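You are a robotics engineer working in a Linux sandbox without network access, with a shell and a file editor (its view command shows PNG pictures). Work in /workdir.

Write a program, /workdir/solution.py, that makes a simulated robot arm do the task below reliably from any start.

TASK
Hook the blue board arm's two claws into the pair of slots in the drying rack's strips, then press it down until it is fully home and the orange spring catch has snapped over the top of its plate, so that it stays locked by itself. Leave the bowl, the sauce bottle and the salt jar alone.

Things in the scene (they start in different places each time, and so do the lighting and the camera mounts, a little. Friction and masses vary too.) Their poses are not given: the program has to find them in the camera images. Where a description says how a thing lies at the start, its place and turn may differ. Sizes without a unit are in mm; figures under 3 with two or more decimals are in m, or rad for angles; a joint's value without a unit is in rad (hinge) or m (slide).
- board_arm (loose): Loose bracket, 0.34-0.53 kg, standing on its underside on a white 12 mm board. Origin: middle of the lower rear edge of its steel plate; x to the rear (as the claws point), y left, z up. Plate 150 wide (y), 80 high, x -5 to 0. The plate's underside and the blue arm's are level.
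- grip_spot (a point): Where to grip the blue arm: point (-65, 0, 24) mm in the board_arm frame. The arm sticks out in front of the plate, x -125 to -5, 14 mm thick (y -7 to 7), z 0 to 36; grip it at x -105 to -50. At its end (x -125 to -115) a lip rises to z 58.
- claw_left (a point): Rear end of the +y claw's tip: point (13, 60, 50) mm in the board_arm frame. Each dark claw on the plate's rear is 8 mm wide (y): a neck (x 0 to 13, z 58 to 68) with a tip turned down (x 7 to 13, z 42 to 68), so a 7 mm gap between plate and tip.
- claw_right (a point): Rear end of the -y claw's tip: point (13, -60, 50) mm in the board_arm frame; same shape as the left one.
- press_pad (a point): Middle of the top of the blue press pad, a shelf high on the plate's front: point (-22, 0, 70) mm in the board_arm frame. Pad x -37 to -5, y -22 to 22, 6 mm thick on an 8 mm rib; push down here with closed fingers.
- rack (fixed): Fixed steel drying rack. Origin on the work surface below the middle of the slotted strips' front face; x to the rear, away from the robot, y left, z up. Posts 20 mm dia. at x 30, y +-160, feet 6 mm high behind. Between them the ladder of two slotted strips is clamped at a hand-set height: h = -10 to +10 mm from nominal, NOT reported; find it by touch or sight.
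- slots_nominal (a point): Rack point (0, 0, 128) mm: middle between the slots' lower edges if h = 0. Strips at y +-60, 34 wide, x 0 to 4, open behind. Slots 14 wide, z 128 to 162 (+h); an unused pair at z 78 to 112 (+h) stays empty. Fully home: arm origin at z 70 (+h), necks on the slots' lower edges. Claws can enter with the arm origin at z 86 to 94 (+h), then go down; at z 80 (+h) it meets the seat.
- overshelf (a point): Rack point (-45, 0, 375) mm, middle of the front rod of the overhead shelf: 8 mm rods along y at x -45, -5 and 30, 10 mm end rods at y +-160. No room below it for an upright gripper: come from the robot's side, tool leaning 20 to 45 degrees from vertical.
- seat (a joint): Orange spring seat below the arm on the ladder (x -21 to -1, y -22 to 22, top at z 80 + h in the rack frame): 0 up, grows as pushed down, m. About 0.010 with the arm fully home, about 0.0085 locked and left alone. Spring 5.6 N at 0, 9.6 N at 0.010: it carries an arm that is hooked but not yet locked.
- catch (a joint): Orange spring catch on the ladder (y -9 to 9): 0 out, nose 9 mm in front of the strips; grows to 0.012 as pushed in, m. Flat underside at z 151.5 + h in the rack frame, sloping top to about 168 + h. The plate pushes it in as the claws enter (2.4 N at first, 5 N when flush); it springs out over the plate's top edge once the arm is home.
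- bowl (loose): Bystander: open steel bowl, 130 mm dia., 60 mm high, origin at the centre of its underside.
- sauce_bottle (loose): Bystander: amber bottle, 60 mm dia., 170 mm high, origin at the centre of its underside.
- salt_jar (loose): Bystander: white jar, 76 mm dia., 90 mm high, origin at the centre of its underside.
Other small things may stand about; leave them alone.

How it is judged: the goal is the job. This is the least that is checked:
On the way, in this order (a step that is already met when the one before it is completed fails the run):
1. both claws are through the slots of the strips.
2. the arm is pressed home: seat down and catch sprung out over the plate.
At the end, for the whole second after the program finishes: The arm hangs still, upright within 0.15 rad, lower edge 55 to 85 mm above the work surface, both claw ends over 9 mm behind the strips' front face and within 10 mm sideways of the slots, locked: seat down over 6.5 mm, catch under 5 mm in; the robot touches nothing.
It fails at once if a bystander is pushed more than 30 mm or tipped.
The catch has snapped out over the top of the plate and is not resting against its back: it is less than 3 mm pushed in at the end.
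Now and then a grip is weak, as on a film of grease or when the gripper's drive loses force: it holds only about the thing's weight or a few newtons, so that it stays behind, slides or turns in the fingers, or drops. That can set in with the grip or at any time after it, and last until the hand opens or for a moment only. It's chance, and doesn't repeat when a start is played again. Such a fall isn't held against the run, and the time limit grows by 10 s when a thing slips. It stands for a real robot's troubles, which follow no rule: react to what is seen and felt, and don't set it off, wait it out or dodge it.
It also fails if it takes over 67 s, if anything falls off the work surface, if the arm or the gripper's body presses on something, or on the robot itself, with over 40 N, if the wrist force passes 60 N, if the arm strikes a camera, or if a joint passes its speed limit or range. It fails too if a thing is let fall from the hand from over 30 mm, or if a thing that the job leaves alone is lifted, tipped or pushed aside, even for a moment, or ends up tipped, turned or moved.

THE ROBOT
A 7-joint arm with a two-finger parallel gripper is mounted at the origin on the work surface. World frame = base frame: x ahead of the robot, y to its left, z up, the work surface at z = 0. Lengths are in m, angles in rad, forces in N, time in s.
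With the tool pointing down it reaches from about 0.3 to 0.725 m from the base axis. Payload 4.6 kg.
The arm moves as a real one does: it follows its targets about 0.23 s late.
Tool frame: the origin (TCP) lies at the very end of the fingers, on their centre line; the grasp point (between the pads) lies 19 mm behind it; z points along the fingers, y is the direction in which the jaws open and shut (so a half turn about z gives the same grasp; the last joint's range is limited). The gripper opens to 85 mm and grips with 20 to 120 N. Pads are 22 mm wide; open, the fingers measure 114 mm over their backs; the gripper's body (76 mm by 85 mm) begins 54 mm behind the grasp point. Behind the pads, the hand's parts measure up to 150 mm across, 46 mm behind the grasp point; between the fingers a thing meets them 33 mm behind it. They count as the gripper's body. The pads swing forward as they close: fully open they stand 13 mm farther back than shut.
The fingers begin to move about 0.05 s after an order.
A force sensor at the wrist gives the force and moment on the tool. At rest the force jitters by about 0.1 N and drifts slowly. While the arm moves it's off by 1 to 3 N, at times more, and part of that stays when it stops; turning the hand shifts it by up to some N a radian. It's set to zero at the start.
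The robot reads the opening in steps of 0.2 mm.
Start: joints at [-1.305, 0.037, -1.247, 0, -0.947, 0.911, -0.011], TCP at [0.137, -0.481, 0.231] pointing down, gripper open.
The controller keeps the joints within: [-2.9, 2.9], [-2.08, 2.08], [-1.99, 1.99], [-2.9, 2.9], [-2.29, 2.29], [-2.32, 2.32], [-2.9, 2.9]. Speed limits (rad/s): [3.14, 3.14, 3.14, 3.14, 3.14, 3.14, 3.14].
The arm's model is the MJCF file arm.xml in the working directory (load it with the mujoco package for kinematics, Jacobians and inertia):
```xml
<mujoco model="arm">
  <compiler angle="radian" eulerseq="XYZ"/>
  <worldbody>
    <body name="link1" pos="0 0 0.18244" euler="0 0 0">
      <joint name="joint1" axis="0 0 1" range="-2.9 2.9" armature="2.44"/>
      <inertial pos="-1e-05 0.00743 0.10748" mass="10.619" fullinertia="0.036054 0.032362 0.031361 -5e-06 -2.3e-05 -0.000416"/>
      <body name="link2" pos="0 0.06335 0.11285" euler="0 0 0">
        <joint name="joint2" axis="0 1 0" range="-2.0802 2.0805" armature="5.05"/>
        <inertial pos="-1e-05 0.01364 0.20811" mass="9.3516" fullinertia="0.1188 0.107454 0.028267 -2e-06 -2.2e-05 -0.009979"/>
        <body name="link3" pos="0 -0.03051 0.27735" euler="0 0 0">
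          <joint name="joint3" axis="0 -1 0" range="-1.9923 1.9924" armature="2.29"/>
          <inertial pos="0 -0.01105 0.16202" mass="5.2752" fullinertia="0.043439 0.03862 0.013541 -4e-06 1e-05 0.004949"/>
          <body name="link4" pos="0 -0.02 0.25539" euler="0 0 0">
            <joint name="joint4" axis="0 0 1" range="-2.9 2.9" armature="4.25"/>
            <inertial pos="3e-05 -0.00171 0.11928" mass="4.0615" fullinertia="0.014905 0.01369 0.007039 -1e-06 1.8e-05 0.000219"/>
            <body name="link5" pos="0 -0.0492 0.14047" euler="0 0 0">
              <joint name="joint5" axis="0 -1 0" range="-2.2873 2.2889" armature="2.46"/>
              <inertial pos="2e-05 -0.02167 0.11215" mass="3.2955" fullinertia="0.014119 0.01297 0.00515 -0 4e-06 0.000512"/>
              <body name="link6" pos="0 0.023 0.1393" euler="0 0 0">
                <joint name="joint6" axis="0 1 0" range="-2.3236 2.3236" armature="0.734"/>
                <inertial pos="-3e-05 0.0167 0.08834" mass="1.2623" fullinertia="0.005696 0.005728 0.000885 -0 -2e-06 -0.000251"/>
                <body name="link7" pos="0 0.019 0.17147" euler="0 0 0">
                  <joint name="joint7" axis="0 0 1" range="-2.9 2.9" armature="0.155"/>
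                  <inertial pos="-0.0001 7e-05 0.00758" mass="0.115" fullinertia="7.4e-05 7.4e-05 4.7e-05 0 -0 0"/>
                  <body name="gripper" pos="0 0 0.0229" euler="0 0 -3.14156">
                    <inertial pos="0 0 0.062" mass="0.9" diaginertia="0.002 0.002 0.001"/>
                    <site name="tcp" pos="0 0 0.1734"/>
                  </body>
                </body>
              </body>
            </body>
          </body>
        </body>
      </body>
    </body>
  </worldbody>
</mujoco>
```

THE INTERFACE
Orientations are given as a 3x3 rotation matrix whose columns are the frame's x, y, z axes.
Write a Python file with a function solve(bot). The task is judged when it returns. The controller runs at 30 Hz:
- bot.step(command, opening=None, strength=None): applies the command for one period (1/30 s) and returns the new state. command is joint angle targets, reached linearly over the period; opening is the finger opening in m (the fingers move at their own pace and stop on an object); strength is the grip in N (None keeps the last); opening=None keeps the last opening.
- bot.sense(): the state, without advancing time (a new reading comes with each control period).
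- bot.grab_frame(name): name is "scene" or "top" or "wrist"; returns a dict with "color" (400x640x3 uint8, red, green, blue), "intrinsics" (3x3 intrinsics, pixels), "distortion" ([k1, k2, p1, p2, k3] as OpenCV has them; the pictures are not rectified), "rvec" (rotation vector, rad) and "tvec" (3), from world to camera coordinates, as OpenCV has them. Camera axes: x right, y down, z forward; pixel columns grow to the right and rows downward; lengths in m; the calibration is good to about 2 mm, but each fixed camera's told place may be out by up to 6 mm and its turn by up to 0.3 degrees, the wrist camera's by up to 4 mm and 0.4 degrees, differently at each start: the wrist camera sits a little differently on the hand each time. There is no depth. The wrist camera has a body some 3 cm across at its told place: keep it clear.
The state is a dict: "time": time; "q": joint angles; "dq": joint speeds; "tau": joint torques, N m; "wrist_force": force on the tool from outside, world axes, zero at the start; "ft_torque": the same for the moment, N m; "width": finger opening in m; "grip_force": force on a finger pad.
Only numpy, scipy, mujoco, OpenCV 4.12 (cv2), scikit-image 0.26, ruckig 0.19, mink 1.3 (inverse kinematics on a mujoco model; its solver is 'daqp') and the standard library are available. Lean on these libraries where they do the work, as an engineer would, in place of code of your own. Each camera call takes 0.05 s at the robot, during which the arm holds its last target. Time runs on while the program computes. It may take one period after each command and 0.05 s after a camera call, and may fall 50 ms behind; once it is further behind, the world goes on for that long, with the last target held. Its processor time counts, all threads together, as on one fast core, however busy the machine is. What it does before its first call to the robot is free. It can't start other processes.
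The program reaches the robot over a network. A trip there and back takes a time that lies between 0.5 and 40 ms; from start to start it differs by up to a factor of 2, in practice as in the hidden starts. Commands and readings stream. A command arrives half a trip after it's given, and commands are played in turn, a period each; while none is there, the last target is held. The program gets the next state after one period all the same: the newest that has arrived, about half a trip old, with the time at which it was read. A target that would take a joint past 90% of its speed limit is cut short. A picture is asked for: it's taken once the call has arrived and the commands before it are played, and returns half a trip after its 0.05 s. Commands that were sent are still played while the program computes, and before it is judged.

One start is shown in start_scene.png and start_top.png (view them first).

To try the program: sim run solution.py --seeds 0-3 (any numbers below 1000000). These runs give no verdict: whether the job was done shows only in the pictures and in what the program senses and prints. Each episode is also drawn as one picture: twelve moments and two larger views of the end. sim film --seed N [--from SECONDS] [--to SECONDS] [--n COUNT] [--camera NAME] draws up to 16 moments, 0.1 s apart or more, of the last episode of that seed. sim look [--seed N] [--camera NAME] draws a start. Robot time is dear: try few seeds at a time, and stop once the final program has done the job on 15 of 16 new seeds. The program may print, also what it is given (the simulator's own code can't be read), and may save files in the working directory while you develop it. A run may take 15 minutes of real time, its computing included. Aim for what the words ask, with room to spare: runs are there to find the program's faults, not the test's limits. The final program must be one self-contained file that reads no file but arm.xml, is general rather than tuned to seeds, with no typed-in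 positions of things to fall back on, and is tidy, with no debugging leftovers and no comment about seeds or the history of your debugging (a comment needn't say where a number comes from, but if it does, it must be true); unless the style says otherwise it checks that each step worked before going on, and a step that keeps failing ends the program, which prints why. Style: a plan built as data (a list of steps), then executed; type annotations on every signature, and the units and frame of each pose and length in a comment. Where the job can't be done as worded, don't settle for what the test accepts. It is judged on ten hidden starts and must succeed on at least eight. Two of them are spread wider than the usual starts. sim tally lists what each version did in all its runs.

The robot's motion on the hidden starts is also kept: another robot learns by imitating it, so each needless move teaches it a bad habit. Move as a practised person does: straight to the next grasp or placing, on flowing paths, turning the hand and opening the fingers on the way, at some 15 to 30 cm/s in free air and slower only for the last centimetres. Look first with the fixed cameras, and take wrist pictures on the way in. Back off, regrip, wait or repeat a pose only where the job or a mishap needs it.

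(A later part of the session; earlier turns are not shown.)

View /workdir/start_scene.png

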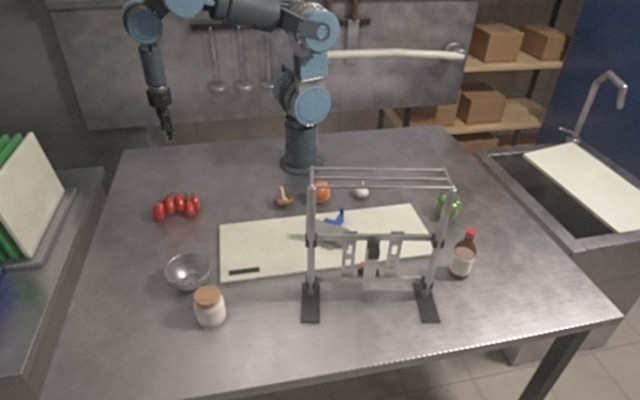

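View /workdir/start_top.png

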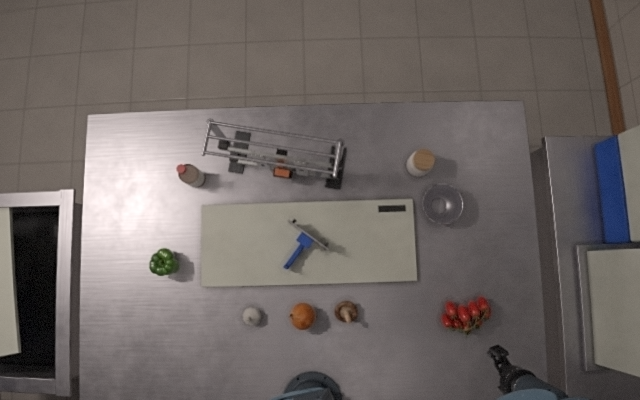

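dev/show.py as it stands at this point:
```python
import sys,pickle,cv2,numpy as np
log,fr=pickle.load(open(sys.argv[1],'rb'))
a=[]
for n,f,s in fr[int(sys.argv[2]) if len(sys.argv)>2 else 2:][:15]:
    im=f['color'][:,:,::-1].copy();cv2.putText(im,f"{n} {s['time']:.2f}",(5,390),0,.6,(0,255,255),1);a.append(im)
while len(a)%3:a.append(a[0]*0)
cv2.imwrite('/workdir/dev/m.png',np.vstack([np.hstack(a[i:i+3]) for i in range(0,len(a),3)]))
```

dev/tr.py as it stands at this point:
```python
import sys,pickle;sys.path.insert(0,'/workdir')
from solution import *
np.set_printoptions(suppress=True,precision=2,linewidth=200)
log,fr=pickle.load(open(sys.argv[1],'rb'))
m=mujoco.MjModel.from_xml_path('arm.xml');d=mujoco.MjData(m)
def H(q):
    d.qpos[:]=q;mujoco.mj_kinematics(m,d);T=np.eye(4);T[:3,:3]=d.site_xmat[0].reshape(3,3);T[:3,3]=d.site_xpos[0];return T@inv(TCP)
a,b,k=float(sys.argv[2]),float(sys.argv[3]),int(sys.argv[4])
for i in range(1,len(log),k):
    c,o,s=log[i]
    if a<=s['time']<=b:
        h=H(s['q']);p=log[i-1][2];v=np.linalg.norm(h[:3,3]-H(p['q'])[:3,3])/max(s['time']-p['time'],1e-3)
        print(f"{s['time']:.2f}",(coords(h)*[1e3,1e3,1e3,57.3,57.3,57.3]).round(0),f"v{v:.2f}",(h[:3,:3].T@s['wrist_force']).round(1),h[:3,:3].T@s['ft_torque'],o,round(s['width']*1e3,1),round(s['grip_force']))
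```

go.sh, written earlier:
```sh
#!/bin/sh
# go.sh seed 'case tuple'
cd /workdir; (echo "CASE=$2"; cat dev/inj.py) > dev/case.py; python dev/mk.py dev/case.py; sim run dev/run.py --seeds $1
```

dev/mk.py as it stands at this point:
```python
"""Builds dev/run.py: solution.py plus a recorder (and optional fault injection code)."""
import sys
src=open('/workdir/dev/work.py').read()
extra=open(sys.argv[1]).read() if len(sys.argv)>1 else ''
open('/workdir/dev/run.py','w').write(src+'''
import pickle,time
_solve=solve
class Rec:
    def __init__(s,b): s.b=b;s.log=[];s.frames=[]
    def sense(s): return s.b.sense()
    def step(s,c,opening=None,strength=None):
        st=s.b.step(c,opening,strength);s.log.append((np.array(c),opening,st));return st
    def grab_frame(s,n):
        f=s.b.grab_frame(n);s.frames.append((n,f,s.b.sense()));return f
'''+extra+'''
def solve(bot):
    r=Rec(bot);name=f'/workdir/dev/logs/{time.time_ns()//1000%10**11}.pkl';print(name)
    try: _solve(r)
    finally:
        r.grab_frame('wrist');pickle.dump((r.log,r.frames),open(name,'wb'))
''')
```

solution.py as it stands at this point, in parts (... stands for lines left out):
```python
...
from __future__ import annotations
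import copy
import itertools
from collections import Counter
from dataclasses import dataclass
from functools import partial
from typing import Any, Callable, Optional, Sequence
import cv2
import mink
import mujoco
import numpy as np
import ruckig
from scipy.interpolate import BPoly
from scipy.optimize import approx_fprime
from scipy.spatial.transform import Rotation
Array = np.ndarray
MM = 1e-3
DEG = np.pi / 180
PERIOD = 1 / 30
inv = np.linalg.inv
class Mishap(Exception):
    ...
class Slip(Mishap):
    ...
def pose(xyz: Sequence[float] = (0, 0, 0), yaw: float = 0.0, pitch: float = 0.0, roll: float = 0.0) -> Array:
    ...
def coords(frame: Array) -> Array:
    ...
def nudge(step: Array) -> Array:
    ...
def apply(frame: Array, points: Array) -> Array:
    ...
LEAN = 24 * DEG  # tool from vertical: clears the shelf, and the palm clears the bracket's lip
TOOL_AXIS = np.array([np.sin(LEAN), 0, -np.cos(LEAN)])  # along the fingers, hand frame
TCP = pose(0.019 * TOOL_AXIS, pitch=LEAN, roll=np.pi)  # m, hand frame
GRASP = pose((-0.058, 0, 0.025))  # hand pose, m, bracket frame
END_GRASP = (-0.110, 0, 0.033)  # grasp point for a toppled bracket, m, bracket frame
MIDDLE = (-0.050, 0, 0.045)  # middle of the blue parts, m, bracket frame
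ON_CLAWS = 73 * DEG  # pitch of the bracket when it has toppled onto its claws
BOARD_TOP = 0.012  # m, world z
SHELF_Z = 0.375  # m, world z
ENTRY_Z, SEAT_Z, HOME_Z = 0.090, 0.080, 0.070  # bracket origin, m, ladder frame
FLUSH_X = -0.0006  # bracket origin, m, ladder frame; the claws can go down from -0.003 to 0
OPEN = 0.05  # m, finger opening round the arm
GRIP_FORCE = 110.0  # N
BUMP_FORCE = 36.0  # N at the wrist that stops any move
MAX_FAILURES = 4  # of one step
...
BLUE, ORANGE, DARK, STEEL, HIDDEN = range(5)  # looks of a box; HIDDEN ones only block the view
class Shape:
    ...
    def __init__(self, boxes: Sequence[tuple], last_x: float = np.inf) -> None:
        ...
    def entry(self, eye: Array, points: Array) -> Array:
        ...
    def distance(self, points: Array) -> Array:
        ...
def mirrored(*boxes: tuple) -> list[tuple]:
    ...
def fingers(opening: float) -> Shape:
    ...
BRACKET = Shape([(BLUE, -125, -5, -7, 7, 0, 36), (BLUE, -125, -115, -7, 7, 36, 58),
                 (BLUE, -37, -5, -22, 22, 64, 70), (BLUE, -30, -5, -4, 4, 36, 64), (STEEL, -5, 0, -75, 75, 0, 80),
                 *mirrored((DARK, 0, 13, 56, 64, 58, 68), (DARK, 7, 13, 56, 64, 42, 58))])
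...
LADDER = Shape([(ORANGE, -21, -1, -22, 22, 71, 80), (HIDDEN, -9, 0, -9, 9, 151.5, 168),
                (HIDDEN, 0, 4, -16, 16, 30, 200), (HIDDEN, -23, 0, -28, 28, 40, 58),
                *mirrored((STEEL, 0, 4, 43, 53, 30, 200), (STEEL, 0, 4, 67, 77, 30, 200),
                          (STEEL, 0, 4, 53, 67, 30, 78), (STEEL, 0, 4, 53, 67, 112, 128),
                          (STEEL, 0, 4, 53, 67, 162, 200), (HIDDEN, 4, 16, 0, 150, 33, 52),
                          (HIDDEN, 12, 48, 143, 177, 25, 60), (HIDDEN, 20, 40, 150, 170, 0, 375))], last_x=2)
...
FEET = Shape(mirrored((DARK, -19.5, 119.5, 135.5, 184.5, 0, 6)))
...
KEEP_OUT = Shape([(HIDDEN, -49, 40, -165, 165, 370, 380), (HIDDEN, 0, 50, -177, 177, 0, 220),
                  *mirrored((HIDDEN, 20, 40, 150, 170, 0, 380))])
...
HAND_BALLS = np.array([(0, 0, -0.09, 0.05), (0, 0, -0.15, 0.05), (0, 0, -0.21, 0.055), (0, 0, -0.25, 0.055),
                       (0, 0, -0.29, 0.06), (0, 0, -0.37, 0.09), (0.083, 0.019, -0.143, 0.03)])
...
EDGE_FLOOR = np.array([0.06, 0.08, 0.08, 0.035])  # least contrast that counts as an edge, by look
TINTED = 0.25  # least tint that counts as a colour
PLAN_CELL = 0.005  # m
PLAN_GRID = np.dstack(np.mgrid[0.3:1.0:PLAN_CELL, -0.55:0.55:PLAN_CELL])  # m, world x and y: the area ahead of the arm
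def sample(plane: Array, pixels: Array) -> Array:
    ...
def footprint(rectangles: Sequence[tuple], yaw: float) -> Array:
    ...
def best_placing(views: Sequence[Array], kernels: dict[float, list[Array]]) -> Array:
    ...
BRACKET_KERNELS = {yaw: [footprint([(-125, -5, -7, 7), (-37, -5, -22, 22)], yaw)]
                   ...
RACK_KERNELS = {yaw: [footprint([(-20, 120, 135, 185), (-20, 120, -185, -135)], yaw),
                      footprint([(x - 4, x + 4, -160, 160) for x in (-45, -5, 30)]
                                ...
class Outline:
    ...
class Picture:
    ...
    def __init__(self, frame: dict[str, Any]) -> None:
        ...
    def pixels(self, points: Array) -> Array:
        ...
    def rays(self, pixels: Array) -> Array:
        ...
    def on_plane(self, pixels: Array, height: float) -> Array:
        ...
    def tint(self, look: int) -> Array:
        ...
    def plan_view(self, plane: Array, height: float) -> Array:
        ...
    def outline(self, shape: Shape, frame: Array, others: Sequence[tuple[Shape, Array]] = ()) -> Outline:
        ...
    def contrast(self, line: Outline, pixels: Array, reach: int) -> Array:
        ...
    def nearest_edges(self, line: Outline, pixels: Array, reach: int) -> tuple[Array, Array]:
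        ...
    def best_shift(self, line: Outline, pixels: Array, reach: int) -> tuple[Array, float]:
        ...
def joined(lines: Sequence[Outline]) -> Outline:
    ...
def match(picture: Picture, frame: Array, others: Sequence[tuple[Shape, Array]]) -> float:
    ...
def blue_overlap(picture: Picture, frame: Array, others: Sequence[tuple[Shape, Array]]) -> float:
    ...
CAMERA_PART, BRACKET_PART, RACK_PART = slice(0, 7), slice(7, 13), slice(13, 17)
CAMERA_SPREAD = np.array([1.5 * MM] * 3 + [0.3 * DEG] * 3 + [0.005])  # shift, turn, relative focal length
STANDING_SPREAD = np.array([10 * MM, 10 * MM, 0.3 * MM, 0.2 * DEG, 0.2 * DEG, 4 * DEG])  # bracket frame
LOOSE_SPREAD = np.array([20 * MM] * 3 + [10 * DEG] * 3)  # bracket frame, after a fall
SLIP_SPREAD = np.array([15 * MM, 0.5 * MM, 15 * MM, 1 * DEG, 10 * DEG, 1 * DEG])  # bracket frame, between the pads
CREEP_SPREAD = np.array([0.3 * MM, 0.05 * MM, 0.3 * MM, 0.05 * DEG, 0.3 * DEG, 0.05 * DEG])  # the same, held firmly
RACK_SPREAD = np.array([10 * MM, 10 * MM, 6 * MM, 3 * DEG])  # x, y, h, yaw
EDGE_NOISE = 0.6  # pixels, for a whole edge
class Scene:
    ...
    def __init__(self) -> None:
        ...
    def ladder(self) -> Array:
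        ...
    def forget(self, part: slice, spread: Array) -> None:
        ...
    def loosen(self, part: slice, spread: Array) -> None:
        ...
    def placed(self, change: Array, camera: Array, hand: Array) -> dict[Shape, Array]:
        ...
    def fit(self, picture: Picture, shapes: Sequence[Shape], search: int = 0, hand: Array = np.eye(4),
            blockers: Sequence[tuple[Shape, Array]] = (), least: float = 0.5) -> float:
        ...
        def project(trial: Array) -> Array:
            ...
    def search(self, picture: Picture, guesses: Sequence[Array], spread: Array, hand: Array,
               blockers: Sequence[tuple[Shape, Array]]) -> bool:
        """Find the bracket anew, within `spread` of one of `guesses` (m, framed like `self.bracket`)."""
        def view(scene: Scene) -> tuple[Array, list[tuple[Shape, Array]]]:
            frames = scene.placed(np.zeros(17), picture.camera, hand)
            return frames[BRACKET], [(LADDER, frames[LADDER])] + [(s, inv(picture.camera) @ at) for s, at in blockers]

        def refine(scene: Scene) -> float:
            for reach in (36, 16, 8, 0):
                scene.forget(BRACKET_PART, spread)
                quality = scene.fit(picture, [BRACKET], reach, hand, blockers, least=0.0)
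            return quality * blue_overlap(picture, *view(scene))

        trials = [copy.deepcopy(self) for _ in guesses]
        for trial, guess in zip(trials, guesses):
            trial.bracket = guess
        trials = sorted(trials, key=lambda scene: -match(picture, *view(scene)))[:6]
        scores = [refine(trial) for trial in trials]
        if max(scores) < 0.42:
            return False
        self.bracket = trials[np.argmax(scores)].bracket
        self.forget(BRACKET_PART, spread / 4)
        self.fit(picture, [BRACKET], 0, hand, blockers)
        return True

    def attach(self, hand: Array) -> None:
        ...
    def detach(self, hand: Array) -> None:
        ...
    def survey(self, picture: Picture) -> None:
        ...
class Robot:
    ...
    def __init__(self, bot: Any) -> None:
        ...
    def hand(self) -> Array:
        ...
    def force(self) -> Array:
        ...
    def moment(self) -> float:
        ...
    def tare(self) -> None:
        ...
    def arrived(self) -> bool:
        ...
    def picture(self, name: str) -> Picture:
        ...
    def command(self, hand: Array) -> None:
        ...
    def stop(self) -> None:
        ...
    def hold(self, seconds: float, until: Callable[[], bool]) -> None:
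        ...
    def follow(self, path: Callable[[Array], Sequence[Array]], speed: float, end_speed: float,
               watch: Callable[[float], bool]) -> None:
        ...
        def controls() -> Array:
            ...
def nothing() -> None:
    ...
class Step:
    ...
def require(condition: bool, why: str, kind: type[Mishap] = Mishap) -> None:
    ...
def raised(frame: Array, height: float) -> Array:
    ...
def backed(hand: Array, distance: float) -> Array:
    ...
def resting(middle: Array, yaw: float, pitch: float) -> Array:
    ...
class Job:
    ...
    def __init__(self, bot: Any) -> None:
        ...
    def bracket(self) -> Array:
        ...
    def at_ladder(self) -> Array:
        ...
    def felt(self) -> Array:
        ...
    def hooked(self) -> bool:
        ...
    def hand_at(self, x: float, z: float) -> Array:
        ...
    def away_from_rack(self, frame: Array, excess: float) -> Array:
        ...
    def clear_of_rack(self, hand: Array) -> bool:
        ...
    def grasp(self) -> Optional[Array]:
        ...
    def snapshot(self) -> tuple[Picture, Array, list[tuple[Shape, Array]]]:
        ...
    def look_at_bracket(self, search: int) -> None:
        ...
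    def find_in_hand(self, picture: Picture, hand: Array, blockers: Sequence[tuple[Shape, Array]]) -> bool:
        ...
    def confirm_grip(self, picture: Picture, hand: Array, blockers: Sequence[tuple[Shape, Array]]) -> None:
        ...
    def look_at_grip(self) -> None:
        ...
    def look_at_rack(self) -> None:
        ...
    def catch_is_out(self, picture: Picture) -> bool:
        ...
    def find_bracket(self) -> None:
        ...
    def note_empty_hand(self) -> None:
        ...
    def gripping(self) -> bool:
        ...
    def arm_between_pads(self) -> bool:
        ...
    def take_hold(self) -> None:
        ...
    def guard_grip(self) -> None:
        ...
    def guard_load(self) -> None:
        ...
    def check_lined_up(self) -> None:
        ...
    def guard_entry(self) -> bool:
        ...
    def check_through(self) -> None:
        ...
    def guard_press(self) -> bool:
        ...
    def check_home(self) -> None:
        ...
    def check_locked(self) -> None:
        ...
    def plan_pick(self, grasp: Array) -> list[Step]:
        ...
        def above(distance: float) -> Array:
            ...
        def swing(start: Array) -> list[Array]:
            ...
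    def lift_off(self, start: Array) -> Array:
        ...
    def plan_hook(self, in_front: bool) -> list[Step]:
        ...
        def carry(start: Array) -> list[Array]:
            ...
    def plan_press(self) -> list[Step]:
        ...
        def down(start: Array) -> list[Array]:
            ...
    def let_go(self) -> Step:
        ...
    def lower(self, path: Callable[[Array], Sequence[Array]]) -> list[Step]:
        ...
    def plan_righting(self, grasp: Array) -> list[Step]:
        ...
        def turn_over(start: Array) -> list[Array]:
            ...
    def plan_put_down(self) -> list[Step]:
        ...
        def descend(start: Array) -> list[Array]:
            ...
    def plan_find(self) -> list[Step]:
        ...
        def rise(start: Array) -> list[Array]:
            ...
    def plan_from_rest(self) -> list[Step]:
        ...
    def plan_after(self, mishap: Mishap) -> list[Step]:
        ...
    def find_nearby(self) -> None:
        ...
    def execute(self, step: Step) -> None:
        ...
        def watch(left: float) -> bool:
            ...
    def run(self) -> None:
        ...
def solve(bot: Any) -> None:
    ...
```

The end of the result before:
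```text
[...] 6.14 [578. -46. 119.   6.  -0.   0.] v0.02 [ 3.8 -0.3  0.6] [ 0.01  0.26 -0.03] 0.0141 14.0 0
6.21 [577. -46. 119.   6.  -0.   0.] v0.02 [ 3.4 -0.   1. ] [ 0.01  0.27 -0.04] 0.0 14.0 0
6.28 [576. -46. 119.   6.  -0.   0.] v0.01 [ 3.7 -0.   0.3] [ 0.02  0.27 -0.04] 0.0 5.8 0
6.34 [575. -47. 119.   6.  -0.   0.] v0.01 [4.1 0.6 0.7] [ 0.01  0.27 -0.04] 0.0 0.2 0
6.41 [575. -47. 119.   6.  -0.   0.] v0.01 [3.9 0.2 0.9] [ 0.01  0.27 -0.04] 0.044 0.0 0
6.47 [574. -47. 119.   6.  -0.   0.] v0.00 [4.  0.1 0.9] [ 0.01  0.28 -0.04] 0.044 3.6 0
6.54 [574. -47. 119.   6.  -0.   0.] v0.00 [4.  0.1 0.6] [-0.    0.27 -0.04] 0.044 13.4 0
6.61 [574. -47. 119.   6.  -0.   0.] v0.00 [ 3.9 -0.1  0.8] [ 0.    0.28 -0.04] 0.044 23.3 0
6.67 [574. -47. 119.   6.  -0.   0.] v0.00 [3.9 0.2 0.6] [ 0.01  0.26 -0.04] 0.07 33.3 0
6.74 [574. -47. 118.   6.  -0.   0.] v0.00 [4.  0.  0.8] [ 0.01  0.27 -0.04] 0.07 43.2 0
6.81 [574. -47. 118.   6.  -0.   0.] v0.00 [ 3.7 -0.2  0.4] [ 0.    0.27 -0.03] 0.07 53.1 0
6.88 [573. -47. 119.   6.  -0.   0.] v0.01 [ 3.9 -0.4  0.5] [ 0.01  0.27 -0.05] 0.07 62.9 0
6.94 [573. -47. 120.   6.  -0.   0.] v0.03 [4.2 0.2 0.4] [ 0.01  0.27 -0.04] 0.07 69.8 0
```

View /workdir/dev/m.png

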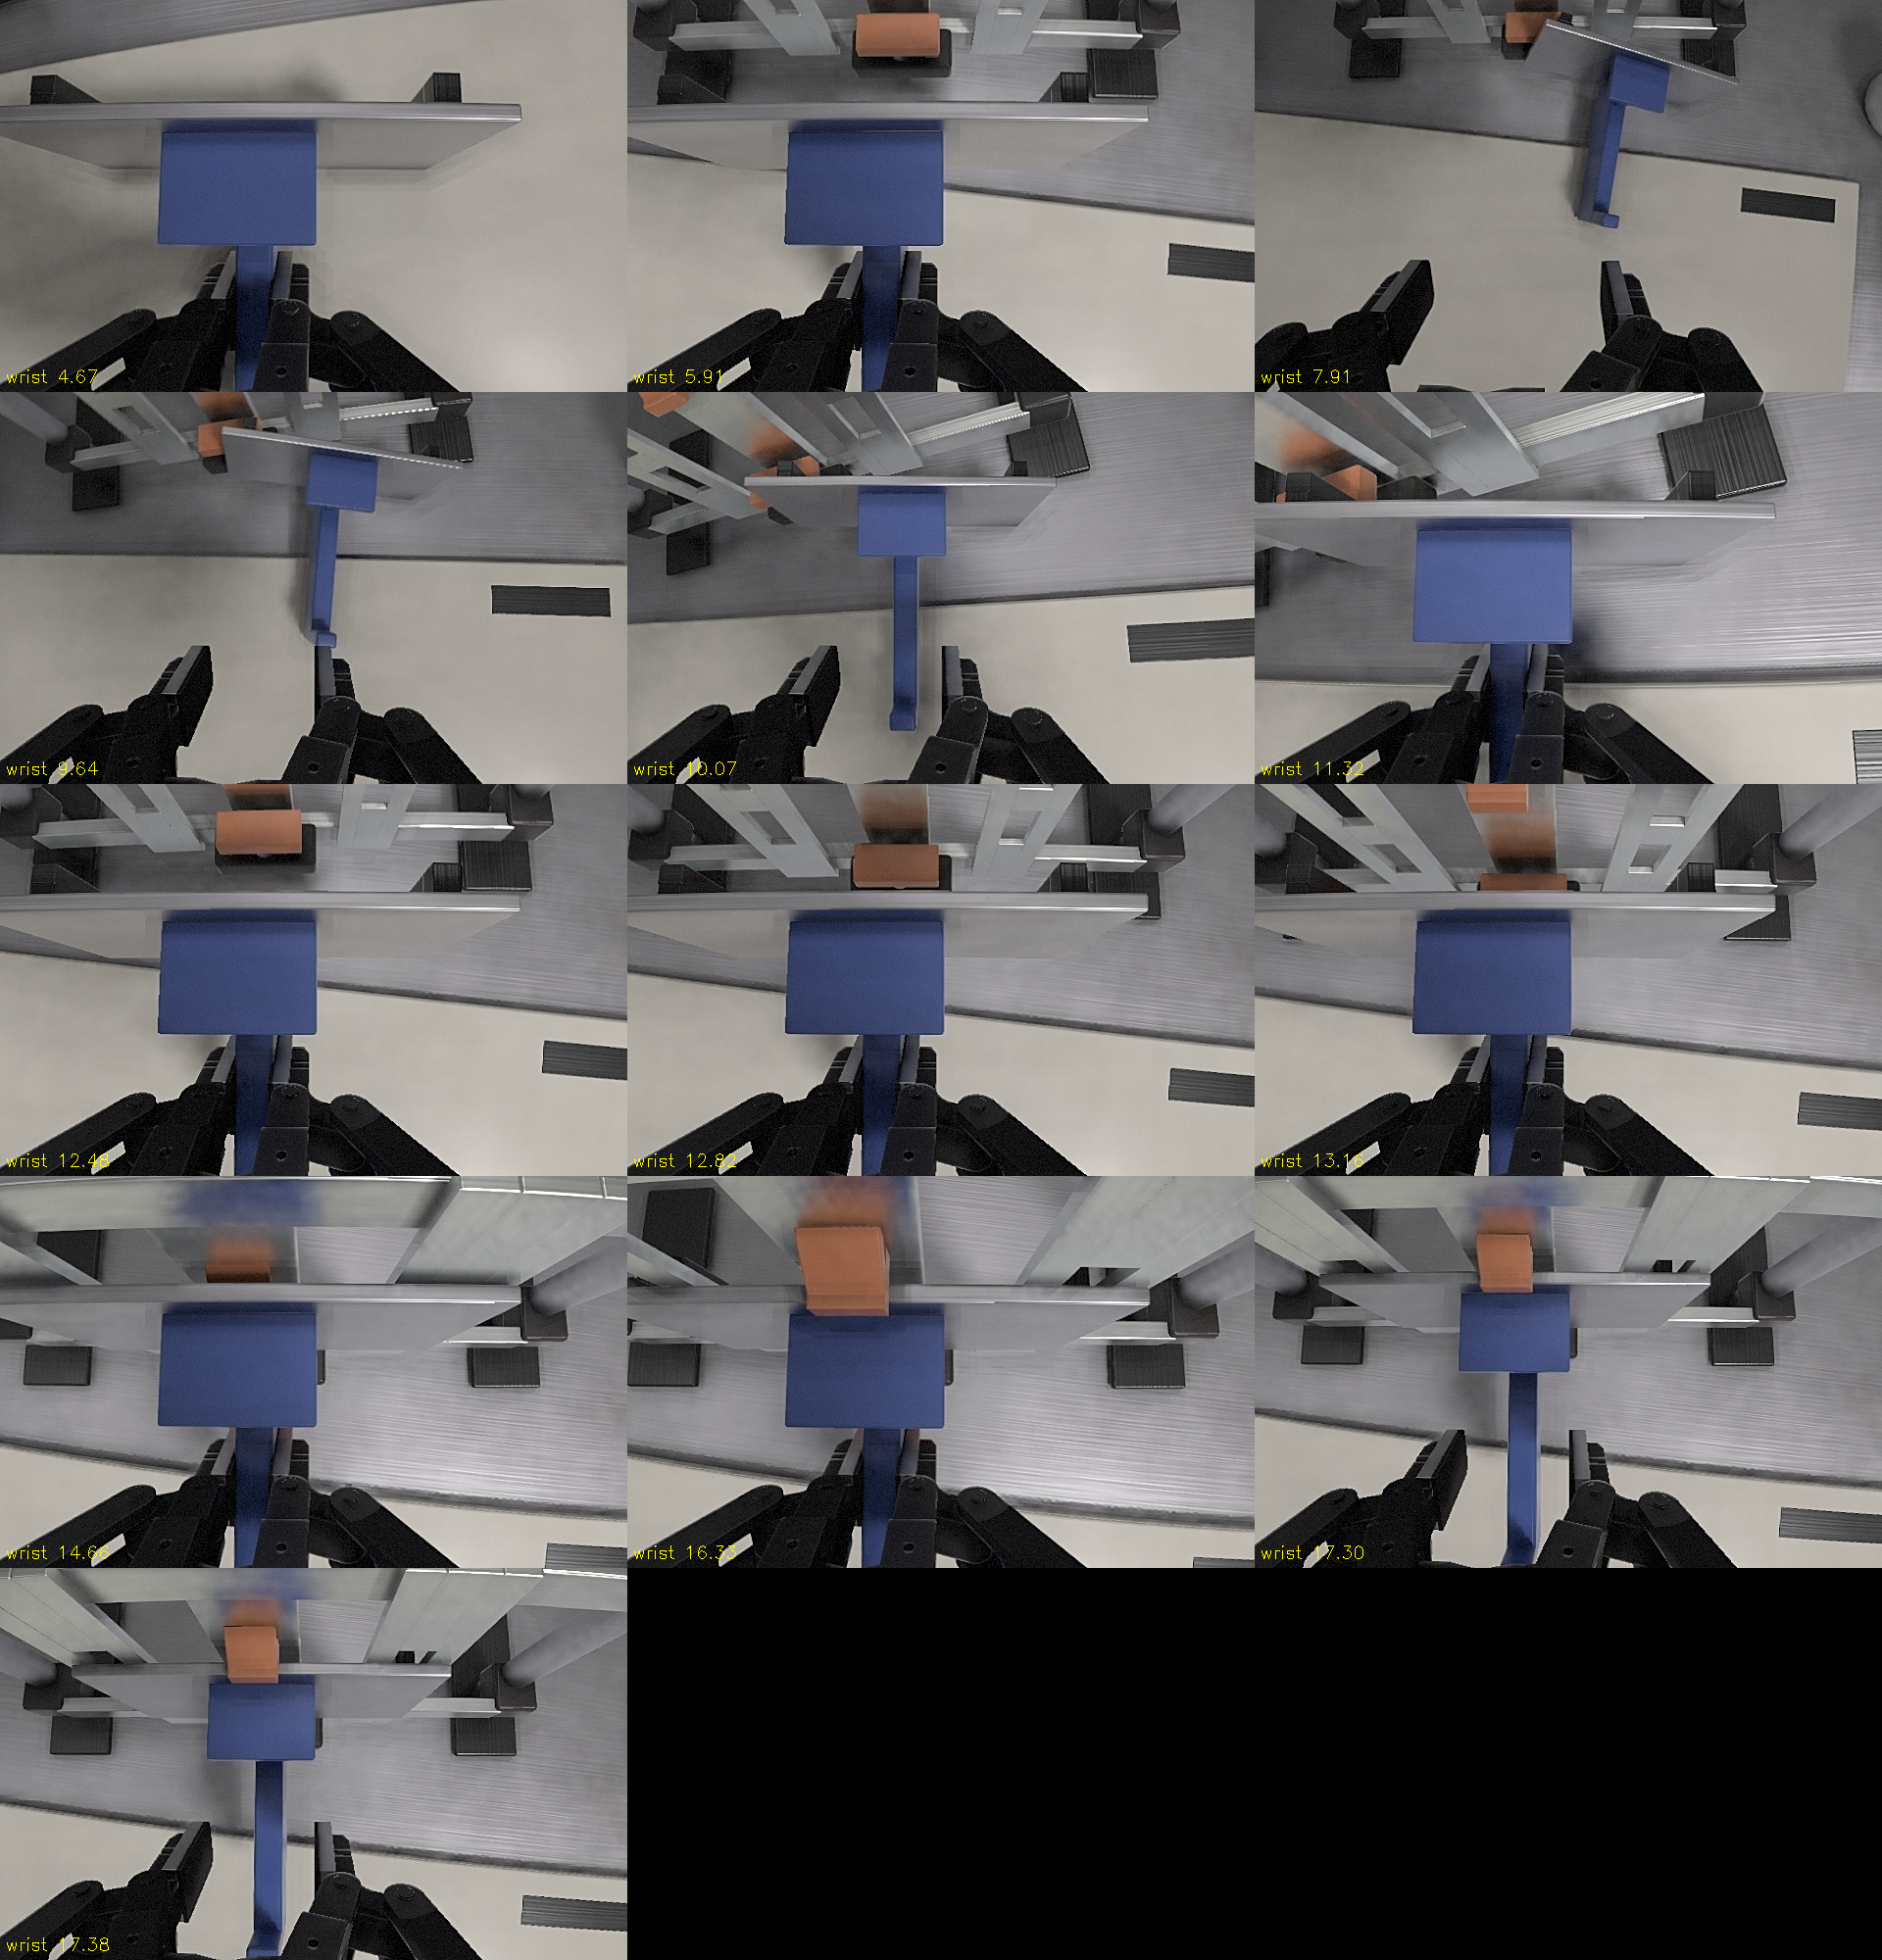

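```bash
cd /workdir; python - <<'E'
s=open('dev/work.py').read()
s=s.replace('''        trials = sorted(trials, key=lambda scene: -match(picture, *view(scene)))[:6]
        scores = [refine(trial) for trial in trials]
''','''        trials.sort(key=lambda scene: -match(picture, *view(scene)))
        scores = []
        for trial in trials[:20]:
            scores.append(refine(trial))
            if len(scores) >= 3 and max(scores) > 0.65:
                break
''')
open('dev/work.py','w').write(s)
E
dev/go.sh 10 '("carry to the rack",1.2,0.01392,9,True)'; f=$(ls -t dev/logs/*|head -1); python dev/show.py $f 4;  python dev/tr.py $f 6.3 7.5 2
```

View /workdir/dev/m.png

```text
seed 10: ran (30.47 s, 3.92 s of it while the program computed)
  peaks (forces smoothed over 0.04 s; joint_speed as a share of its limit): {'wrist_N': 41.02, 'joint_speed': 0.66}
  printed:
    /workdir/dev/logs/16688648392.pkl
    survey 0.95 [0.508 0.236 0.012 0.16  0.    0.   ] [ 0.7   -0.026  0.    -0.142]
    0.0 reach over the bracket
      bracket 0.87 [509.2 235.7  12.    8.8   0.    0. ]
    3.82 come down round the arm
      bracket 0.87 [509.5 233.9  11.9   8.7   0.    0. ]
    4.93 grip the arm
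      hold 0.98 [-58.3  -0.1  25.5   0.1   0.   -0. ]
    5.23 carry to the rack
    INJECT ('carry to the rack', 1.2, 0.01392, 9, True) 6.44 [-173.  110.   72.]
    6.7 s, carry to the rack: the bracket's weight has left the hand
      search [0.01 0.02 0.01 0.02 0.04 0.01 0.01 0.02 0.02 0.04 0.   0.01 0.01 0.   0.   0.01 0.01 0.01 0.01 0.  ] [ -30.5   -0.1 -137.    -1.1   75.9   -0.1]
    7.11 let go
    8.52 look for the bracket
      search [0.46 0.46 0.46 0.46 0.46 0.41 0.21 0.48 0.46 0.46 0.19 0.46 0.2  0.46 0.46 0.48 0.21 0.48 0.2  0.46] [476.3  61.7   8.2 -22.5  74.6   0.3]
    9.78 reach over the bracket
      bracket 0.64 [476.9  61.9   9.1 -22.6  73.6   0.4]
    12.77 come down round the arm
      bracket 0.67 [476.5  62.   10.6 -22.5  73.4   0.4]
    13.88 grip the arm
      hold 0.6 [-109.8   -0.    33.2   -0.   -30.6    0. ]
    14.18 turn the bracket over
    16.82 set the bracket down
    17.56 let go
    17.73 look for the bracket
      search [0.88 0.88 0.88] [534.6 -46.5  12.6 -65.2  -0.2   0.6]
    19.39 reach over the bracket
      bracket 0.83 [534.6 -46.4  12.6 -65.2  -0.1   0.5]
    21.06 come down round the arm
      bracket 0.79 [534.7 -46.5  12.5 -65.2  -0.1   0.5]
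    22.18 grip the arm
      hold 0.95 [-58.4  -0.1  25.6  -0.1  -0.    0.1]
    22.48 carry to the rack
    24.12 line up with the slots
      grip 0.96 0.1  rack 0.95 [702.  -29.7   4.   -8.3] [-82.1  -0.9  87.8]
      grip 0.96 0.2  rack 0.92 [702.  -29.6   4.2  -8.4] [-59.4  -0.3  88.8]
      grip 0.88 0.2  rack 0.94 [702.  -29.6   4.3  -8.3] [-42.6  -0.1  89.4]
    25.18 put the claws through
      grip 0.96 0.3  through [-2.2 -0.  89.4] [-3.7  0.3 -0.2]
    26.38 lower onto the seat
    27.29 press home
      home [ 0.1  0.4 68.8] [-18.1  -1.3  25.2]
      catch [[0.48 0.47 0.45 0.59 0.58 0.58]]
    28.02 let go
    28.27 leave the bracket
      locked True [ 0.   0.5 71.   0.1  0.   0.2]
      catch [[0.51 0.5  0.49 0.55 0.54 0.55]]
    The bracket is home and the catch is out over its plate.
seed 10 drawn, picture: /workdir/pics/film_15_10.png
1 run
6.31 [480. 130.  90.   2.   0.  -0.] v0.21 [ 1.2 -2.2 -5.4] [0.03 0.69 0.07] 0.0 12.5 107
6.38 [484. 117.  94.   1.   0.  -0.] v0.21 [ 1.5 -1.6 -5.2] [0.01 0.71 0.07] 0.0 12.5 107
6.44 [488. 104.  97.  -0.   0.  -0.] v0.21 [ 0.3 -1.8 -3.6] [0.02 0.69 0.07] 0.0 12.5 107
6.51 [492.  91. 100.  -1.   0.  -0.] v0.21 [ 1.2 -1.6 -4.3] [0.01 0.73 0.07] 0.01392 12.5 107
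6.58 [496.  78. 103.  -2.   0.  -0.] v0.21 [ 0.  -0.5 -4.3] [0.11 0.63 0.19] 0.01392 13.9 6
6.64 [501.  65. 107.  -3.   0.  -0.] v0.21 [ 2.1 -1.  -3.6] [-0.05  0.49 -0.01] 0.01392 13.9 4
6.71 [507.  52. 110.  -4.   0.  -0.] v0.21 [ 1.3 -1.7 -4.2] [0.08 0.77 0.11] 0.01392 13.9 3
6.78 [512.  41. 112.  -5.   0.  -0.] v0.14 [ 2.6 -6.  -0.9] [-0.37  0.25 -0.12] 0.01392 13.9 1
6.84 [512.  42. 112.  -5.   0.   0.] v0.04 [1.8 0.5 1.1] [0.26 0.13 0.14] 0.01392 13.9 0
6.91 [510.  47. 111.  -4.  -0.   0.] v0.08 [ 0.5 -2.5 -0.1] [-0.15  0.32 -0.01] 0.01392 13.9 1
6.97 [508.  51. 110.  -4.   0.   0.] v0.06 [ 0.6 -1.6 -0.2] [0.03 0.29 0.08] 0.01392 13.9 0
7.04 [507.  54. 110.  -4.   0.   0.] v0.04 [ 1.3 -2.   0.3] [-0.09  0.25  0.03] 0.01392 13.9 0
7.11 [506.  56. 109.  -4.   0.  -0.] v0.03 [ 0.9 -2.4 -0.1] [-0.09  0.25  0.02] 0.01392 13.9 0
```

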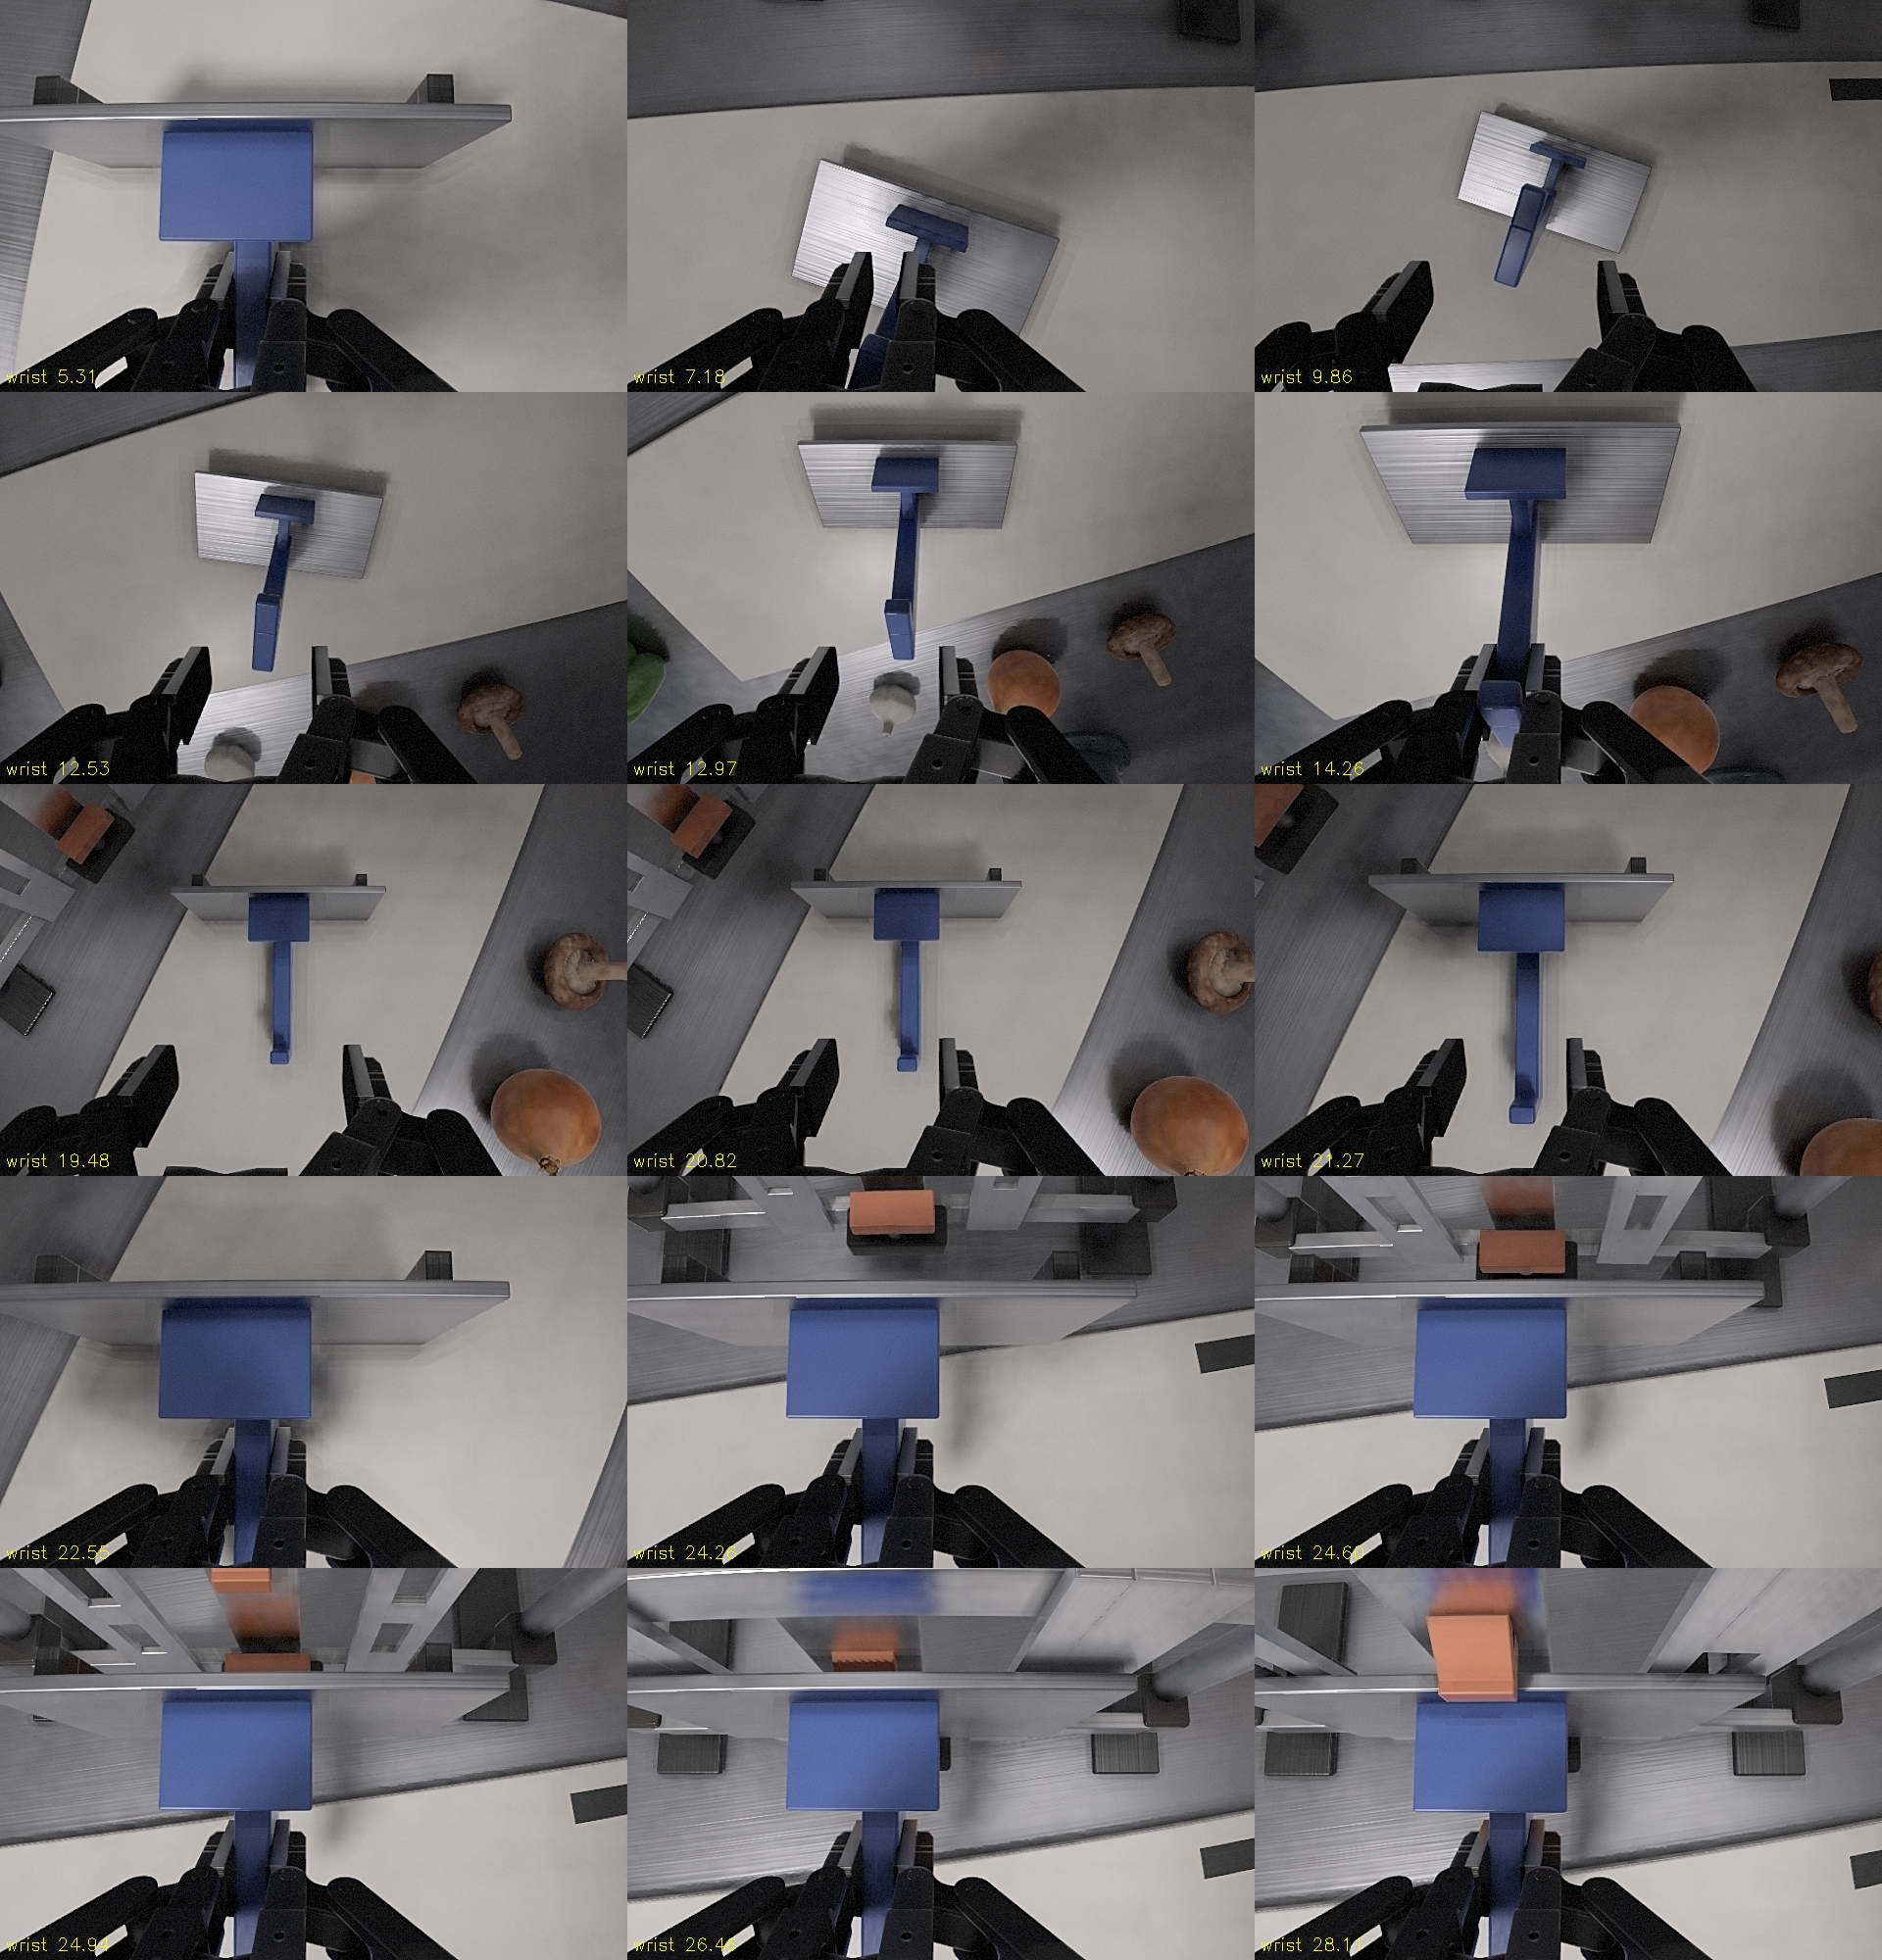

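```bash
cd /workdir; cat > dev/t6.py <<'E'
import sys,pickle;sys.path.insert(0,'dev')
from work import *
np.set_printoptions(suppress=True,precision=2,linewidth=200)
log,fr=pickle.load(open('dev/logs/16688648392.pkl','rb'))
T=np.array([s['time'] for c,o,s in log]);F=np.array([np.linalg.norm(s['wrist_force']) for c,o,s in log]);V=np.array([np.abs(s['dq']).max() for c,o,s in log])
print([(round(t,2),round(f)) for t,f in zip(T,F) if f>22]);print(T[V.argmax()],V.max(),log[V.argmax()][2]['dq'])
Q=np.array([c for c,o,s in log]);print(Q.min(0),Q.max(0))
m=mujoco.MjModel.from_xml_path('arm.xml');d=mujoco.MjData(m)
def H(q):
    d.qpos[:]=q;mujoco.mj_kinematics(m,d);T=np.eye(4);T[:3,:3]=d.site_xmat[0].reshape(3,3);T[:3,3]=d.site_xpos[0];return T@inv(TCP)
P=[Picture(x[1]) for x in fr];cam=inv(H(fr[0][2]['q']))@P[0].camera
sn=lambda i:(P[i],P[i].camera@inv(cam),[(fingers(fr[i][2]['width']),P[i].camera@inv(cam)@TCP)])
s=Scene();s.survey(P[1])
for i,r in((2,32),(3,6)): s.fit(P[i],[BRACKET],r,*sn(i)[1:])
ims=[]
for i in (6,7,9):
    s.search(P[i],[pose((.4765,.062,.011),-22.5*DEG,73.4*DEG)],LOOSE_SPREAD,*sn(i)[1:])
    p,h,b=sn(i);Fr=s.placed(np.zeros(17),p.camera,h)[BRACKET];o=[(b[0][0],inv(p.camera)@b[0][1])];ln=p.outline(BRACKET,Fr,o);px=p.pixels(apply(Fr,ln.points));t,f=p.nearest_edges(ln,px,2)
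    print(blue_overlap(p,Fr,o),[(k,f[ln.looks==k].mean().round(2),(ln.looks==k).sum()) for k in np.unique(ln.looks)])
    im=cv2.resize(cv2.convertScaleAbs(fr[i][1]['color'][:,:,::-1],alpha=1.5),None,fx=4,fy=4,interpolation=cv2.INTER_CUBIC)
    for u,ff in zip(px,f): cv2.circle(im,tuple(int(v) for v in (u+.5)*4),3,(0,255,0) if ff else (0,0,255),-1)
    ims.append(im[150:1250,800:1440])
cv2.imwrite('dev/m.png',np.hstack(ims))
E
python dev/t6.py; sim film --seed 10 --from 13.5 --to 19.5 --n 12
```

View /workdir/dev/m.png

```text
[(np.float64(17.52), 31), (np.float64(17.56), 35), (np.float64(17.59), 45), (np.float64(17.62), 41), (np.float64(22.48), 32), (np.float64(27.99), 24), (np.float64(28.02), 27), (np.float64(28.14), 29), (np.float64(28.18), 28)]
12.4583 2.057214806318772 [-0.47  1.39  1.54  0.43  0.8   2.06  0.17]
[-1.31 -0.46 -1.79 -0.83 -2.02 -0.5  -0.01] [ 0.9   0.7  -0.72  0.15 -0.95  0.99  2.25]
survey 0.95 [0.51 0.24 0.01 0.16 0.   0.  ] [ 0.7  -0.03  0.   -0.14]
  search [0.46] [476.5  63.3   6.6 -22.7  72.3   0.4]
0.8699186991869918 [(np.int64(0), np.float64(0.61), np.int64(95)), (np.int64(3), np.float64(1.0), np.int64(54))]
  search [0.72] [475.3  64.3   5.  -22.9  71.7   0.4]
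0.9333333333333333 [(np.int64(0), np.float64(0.82), np.int64(131)), (np.int64(3), np.float64(1.0), np.int64(62))]
  search [0.54] [476.1  62.7  11.6 -22.2  73.2  -0.2]
0.9209621993127147 [(np.int64(0), np.float64(0.75), np.int64(81)), (np.int64(3), np.float64(0.98), np.int64(62))]
picture: /workdir/pics/part_0_10.png
```

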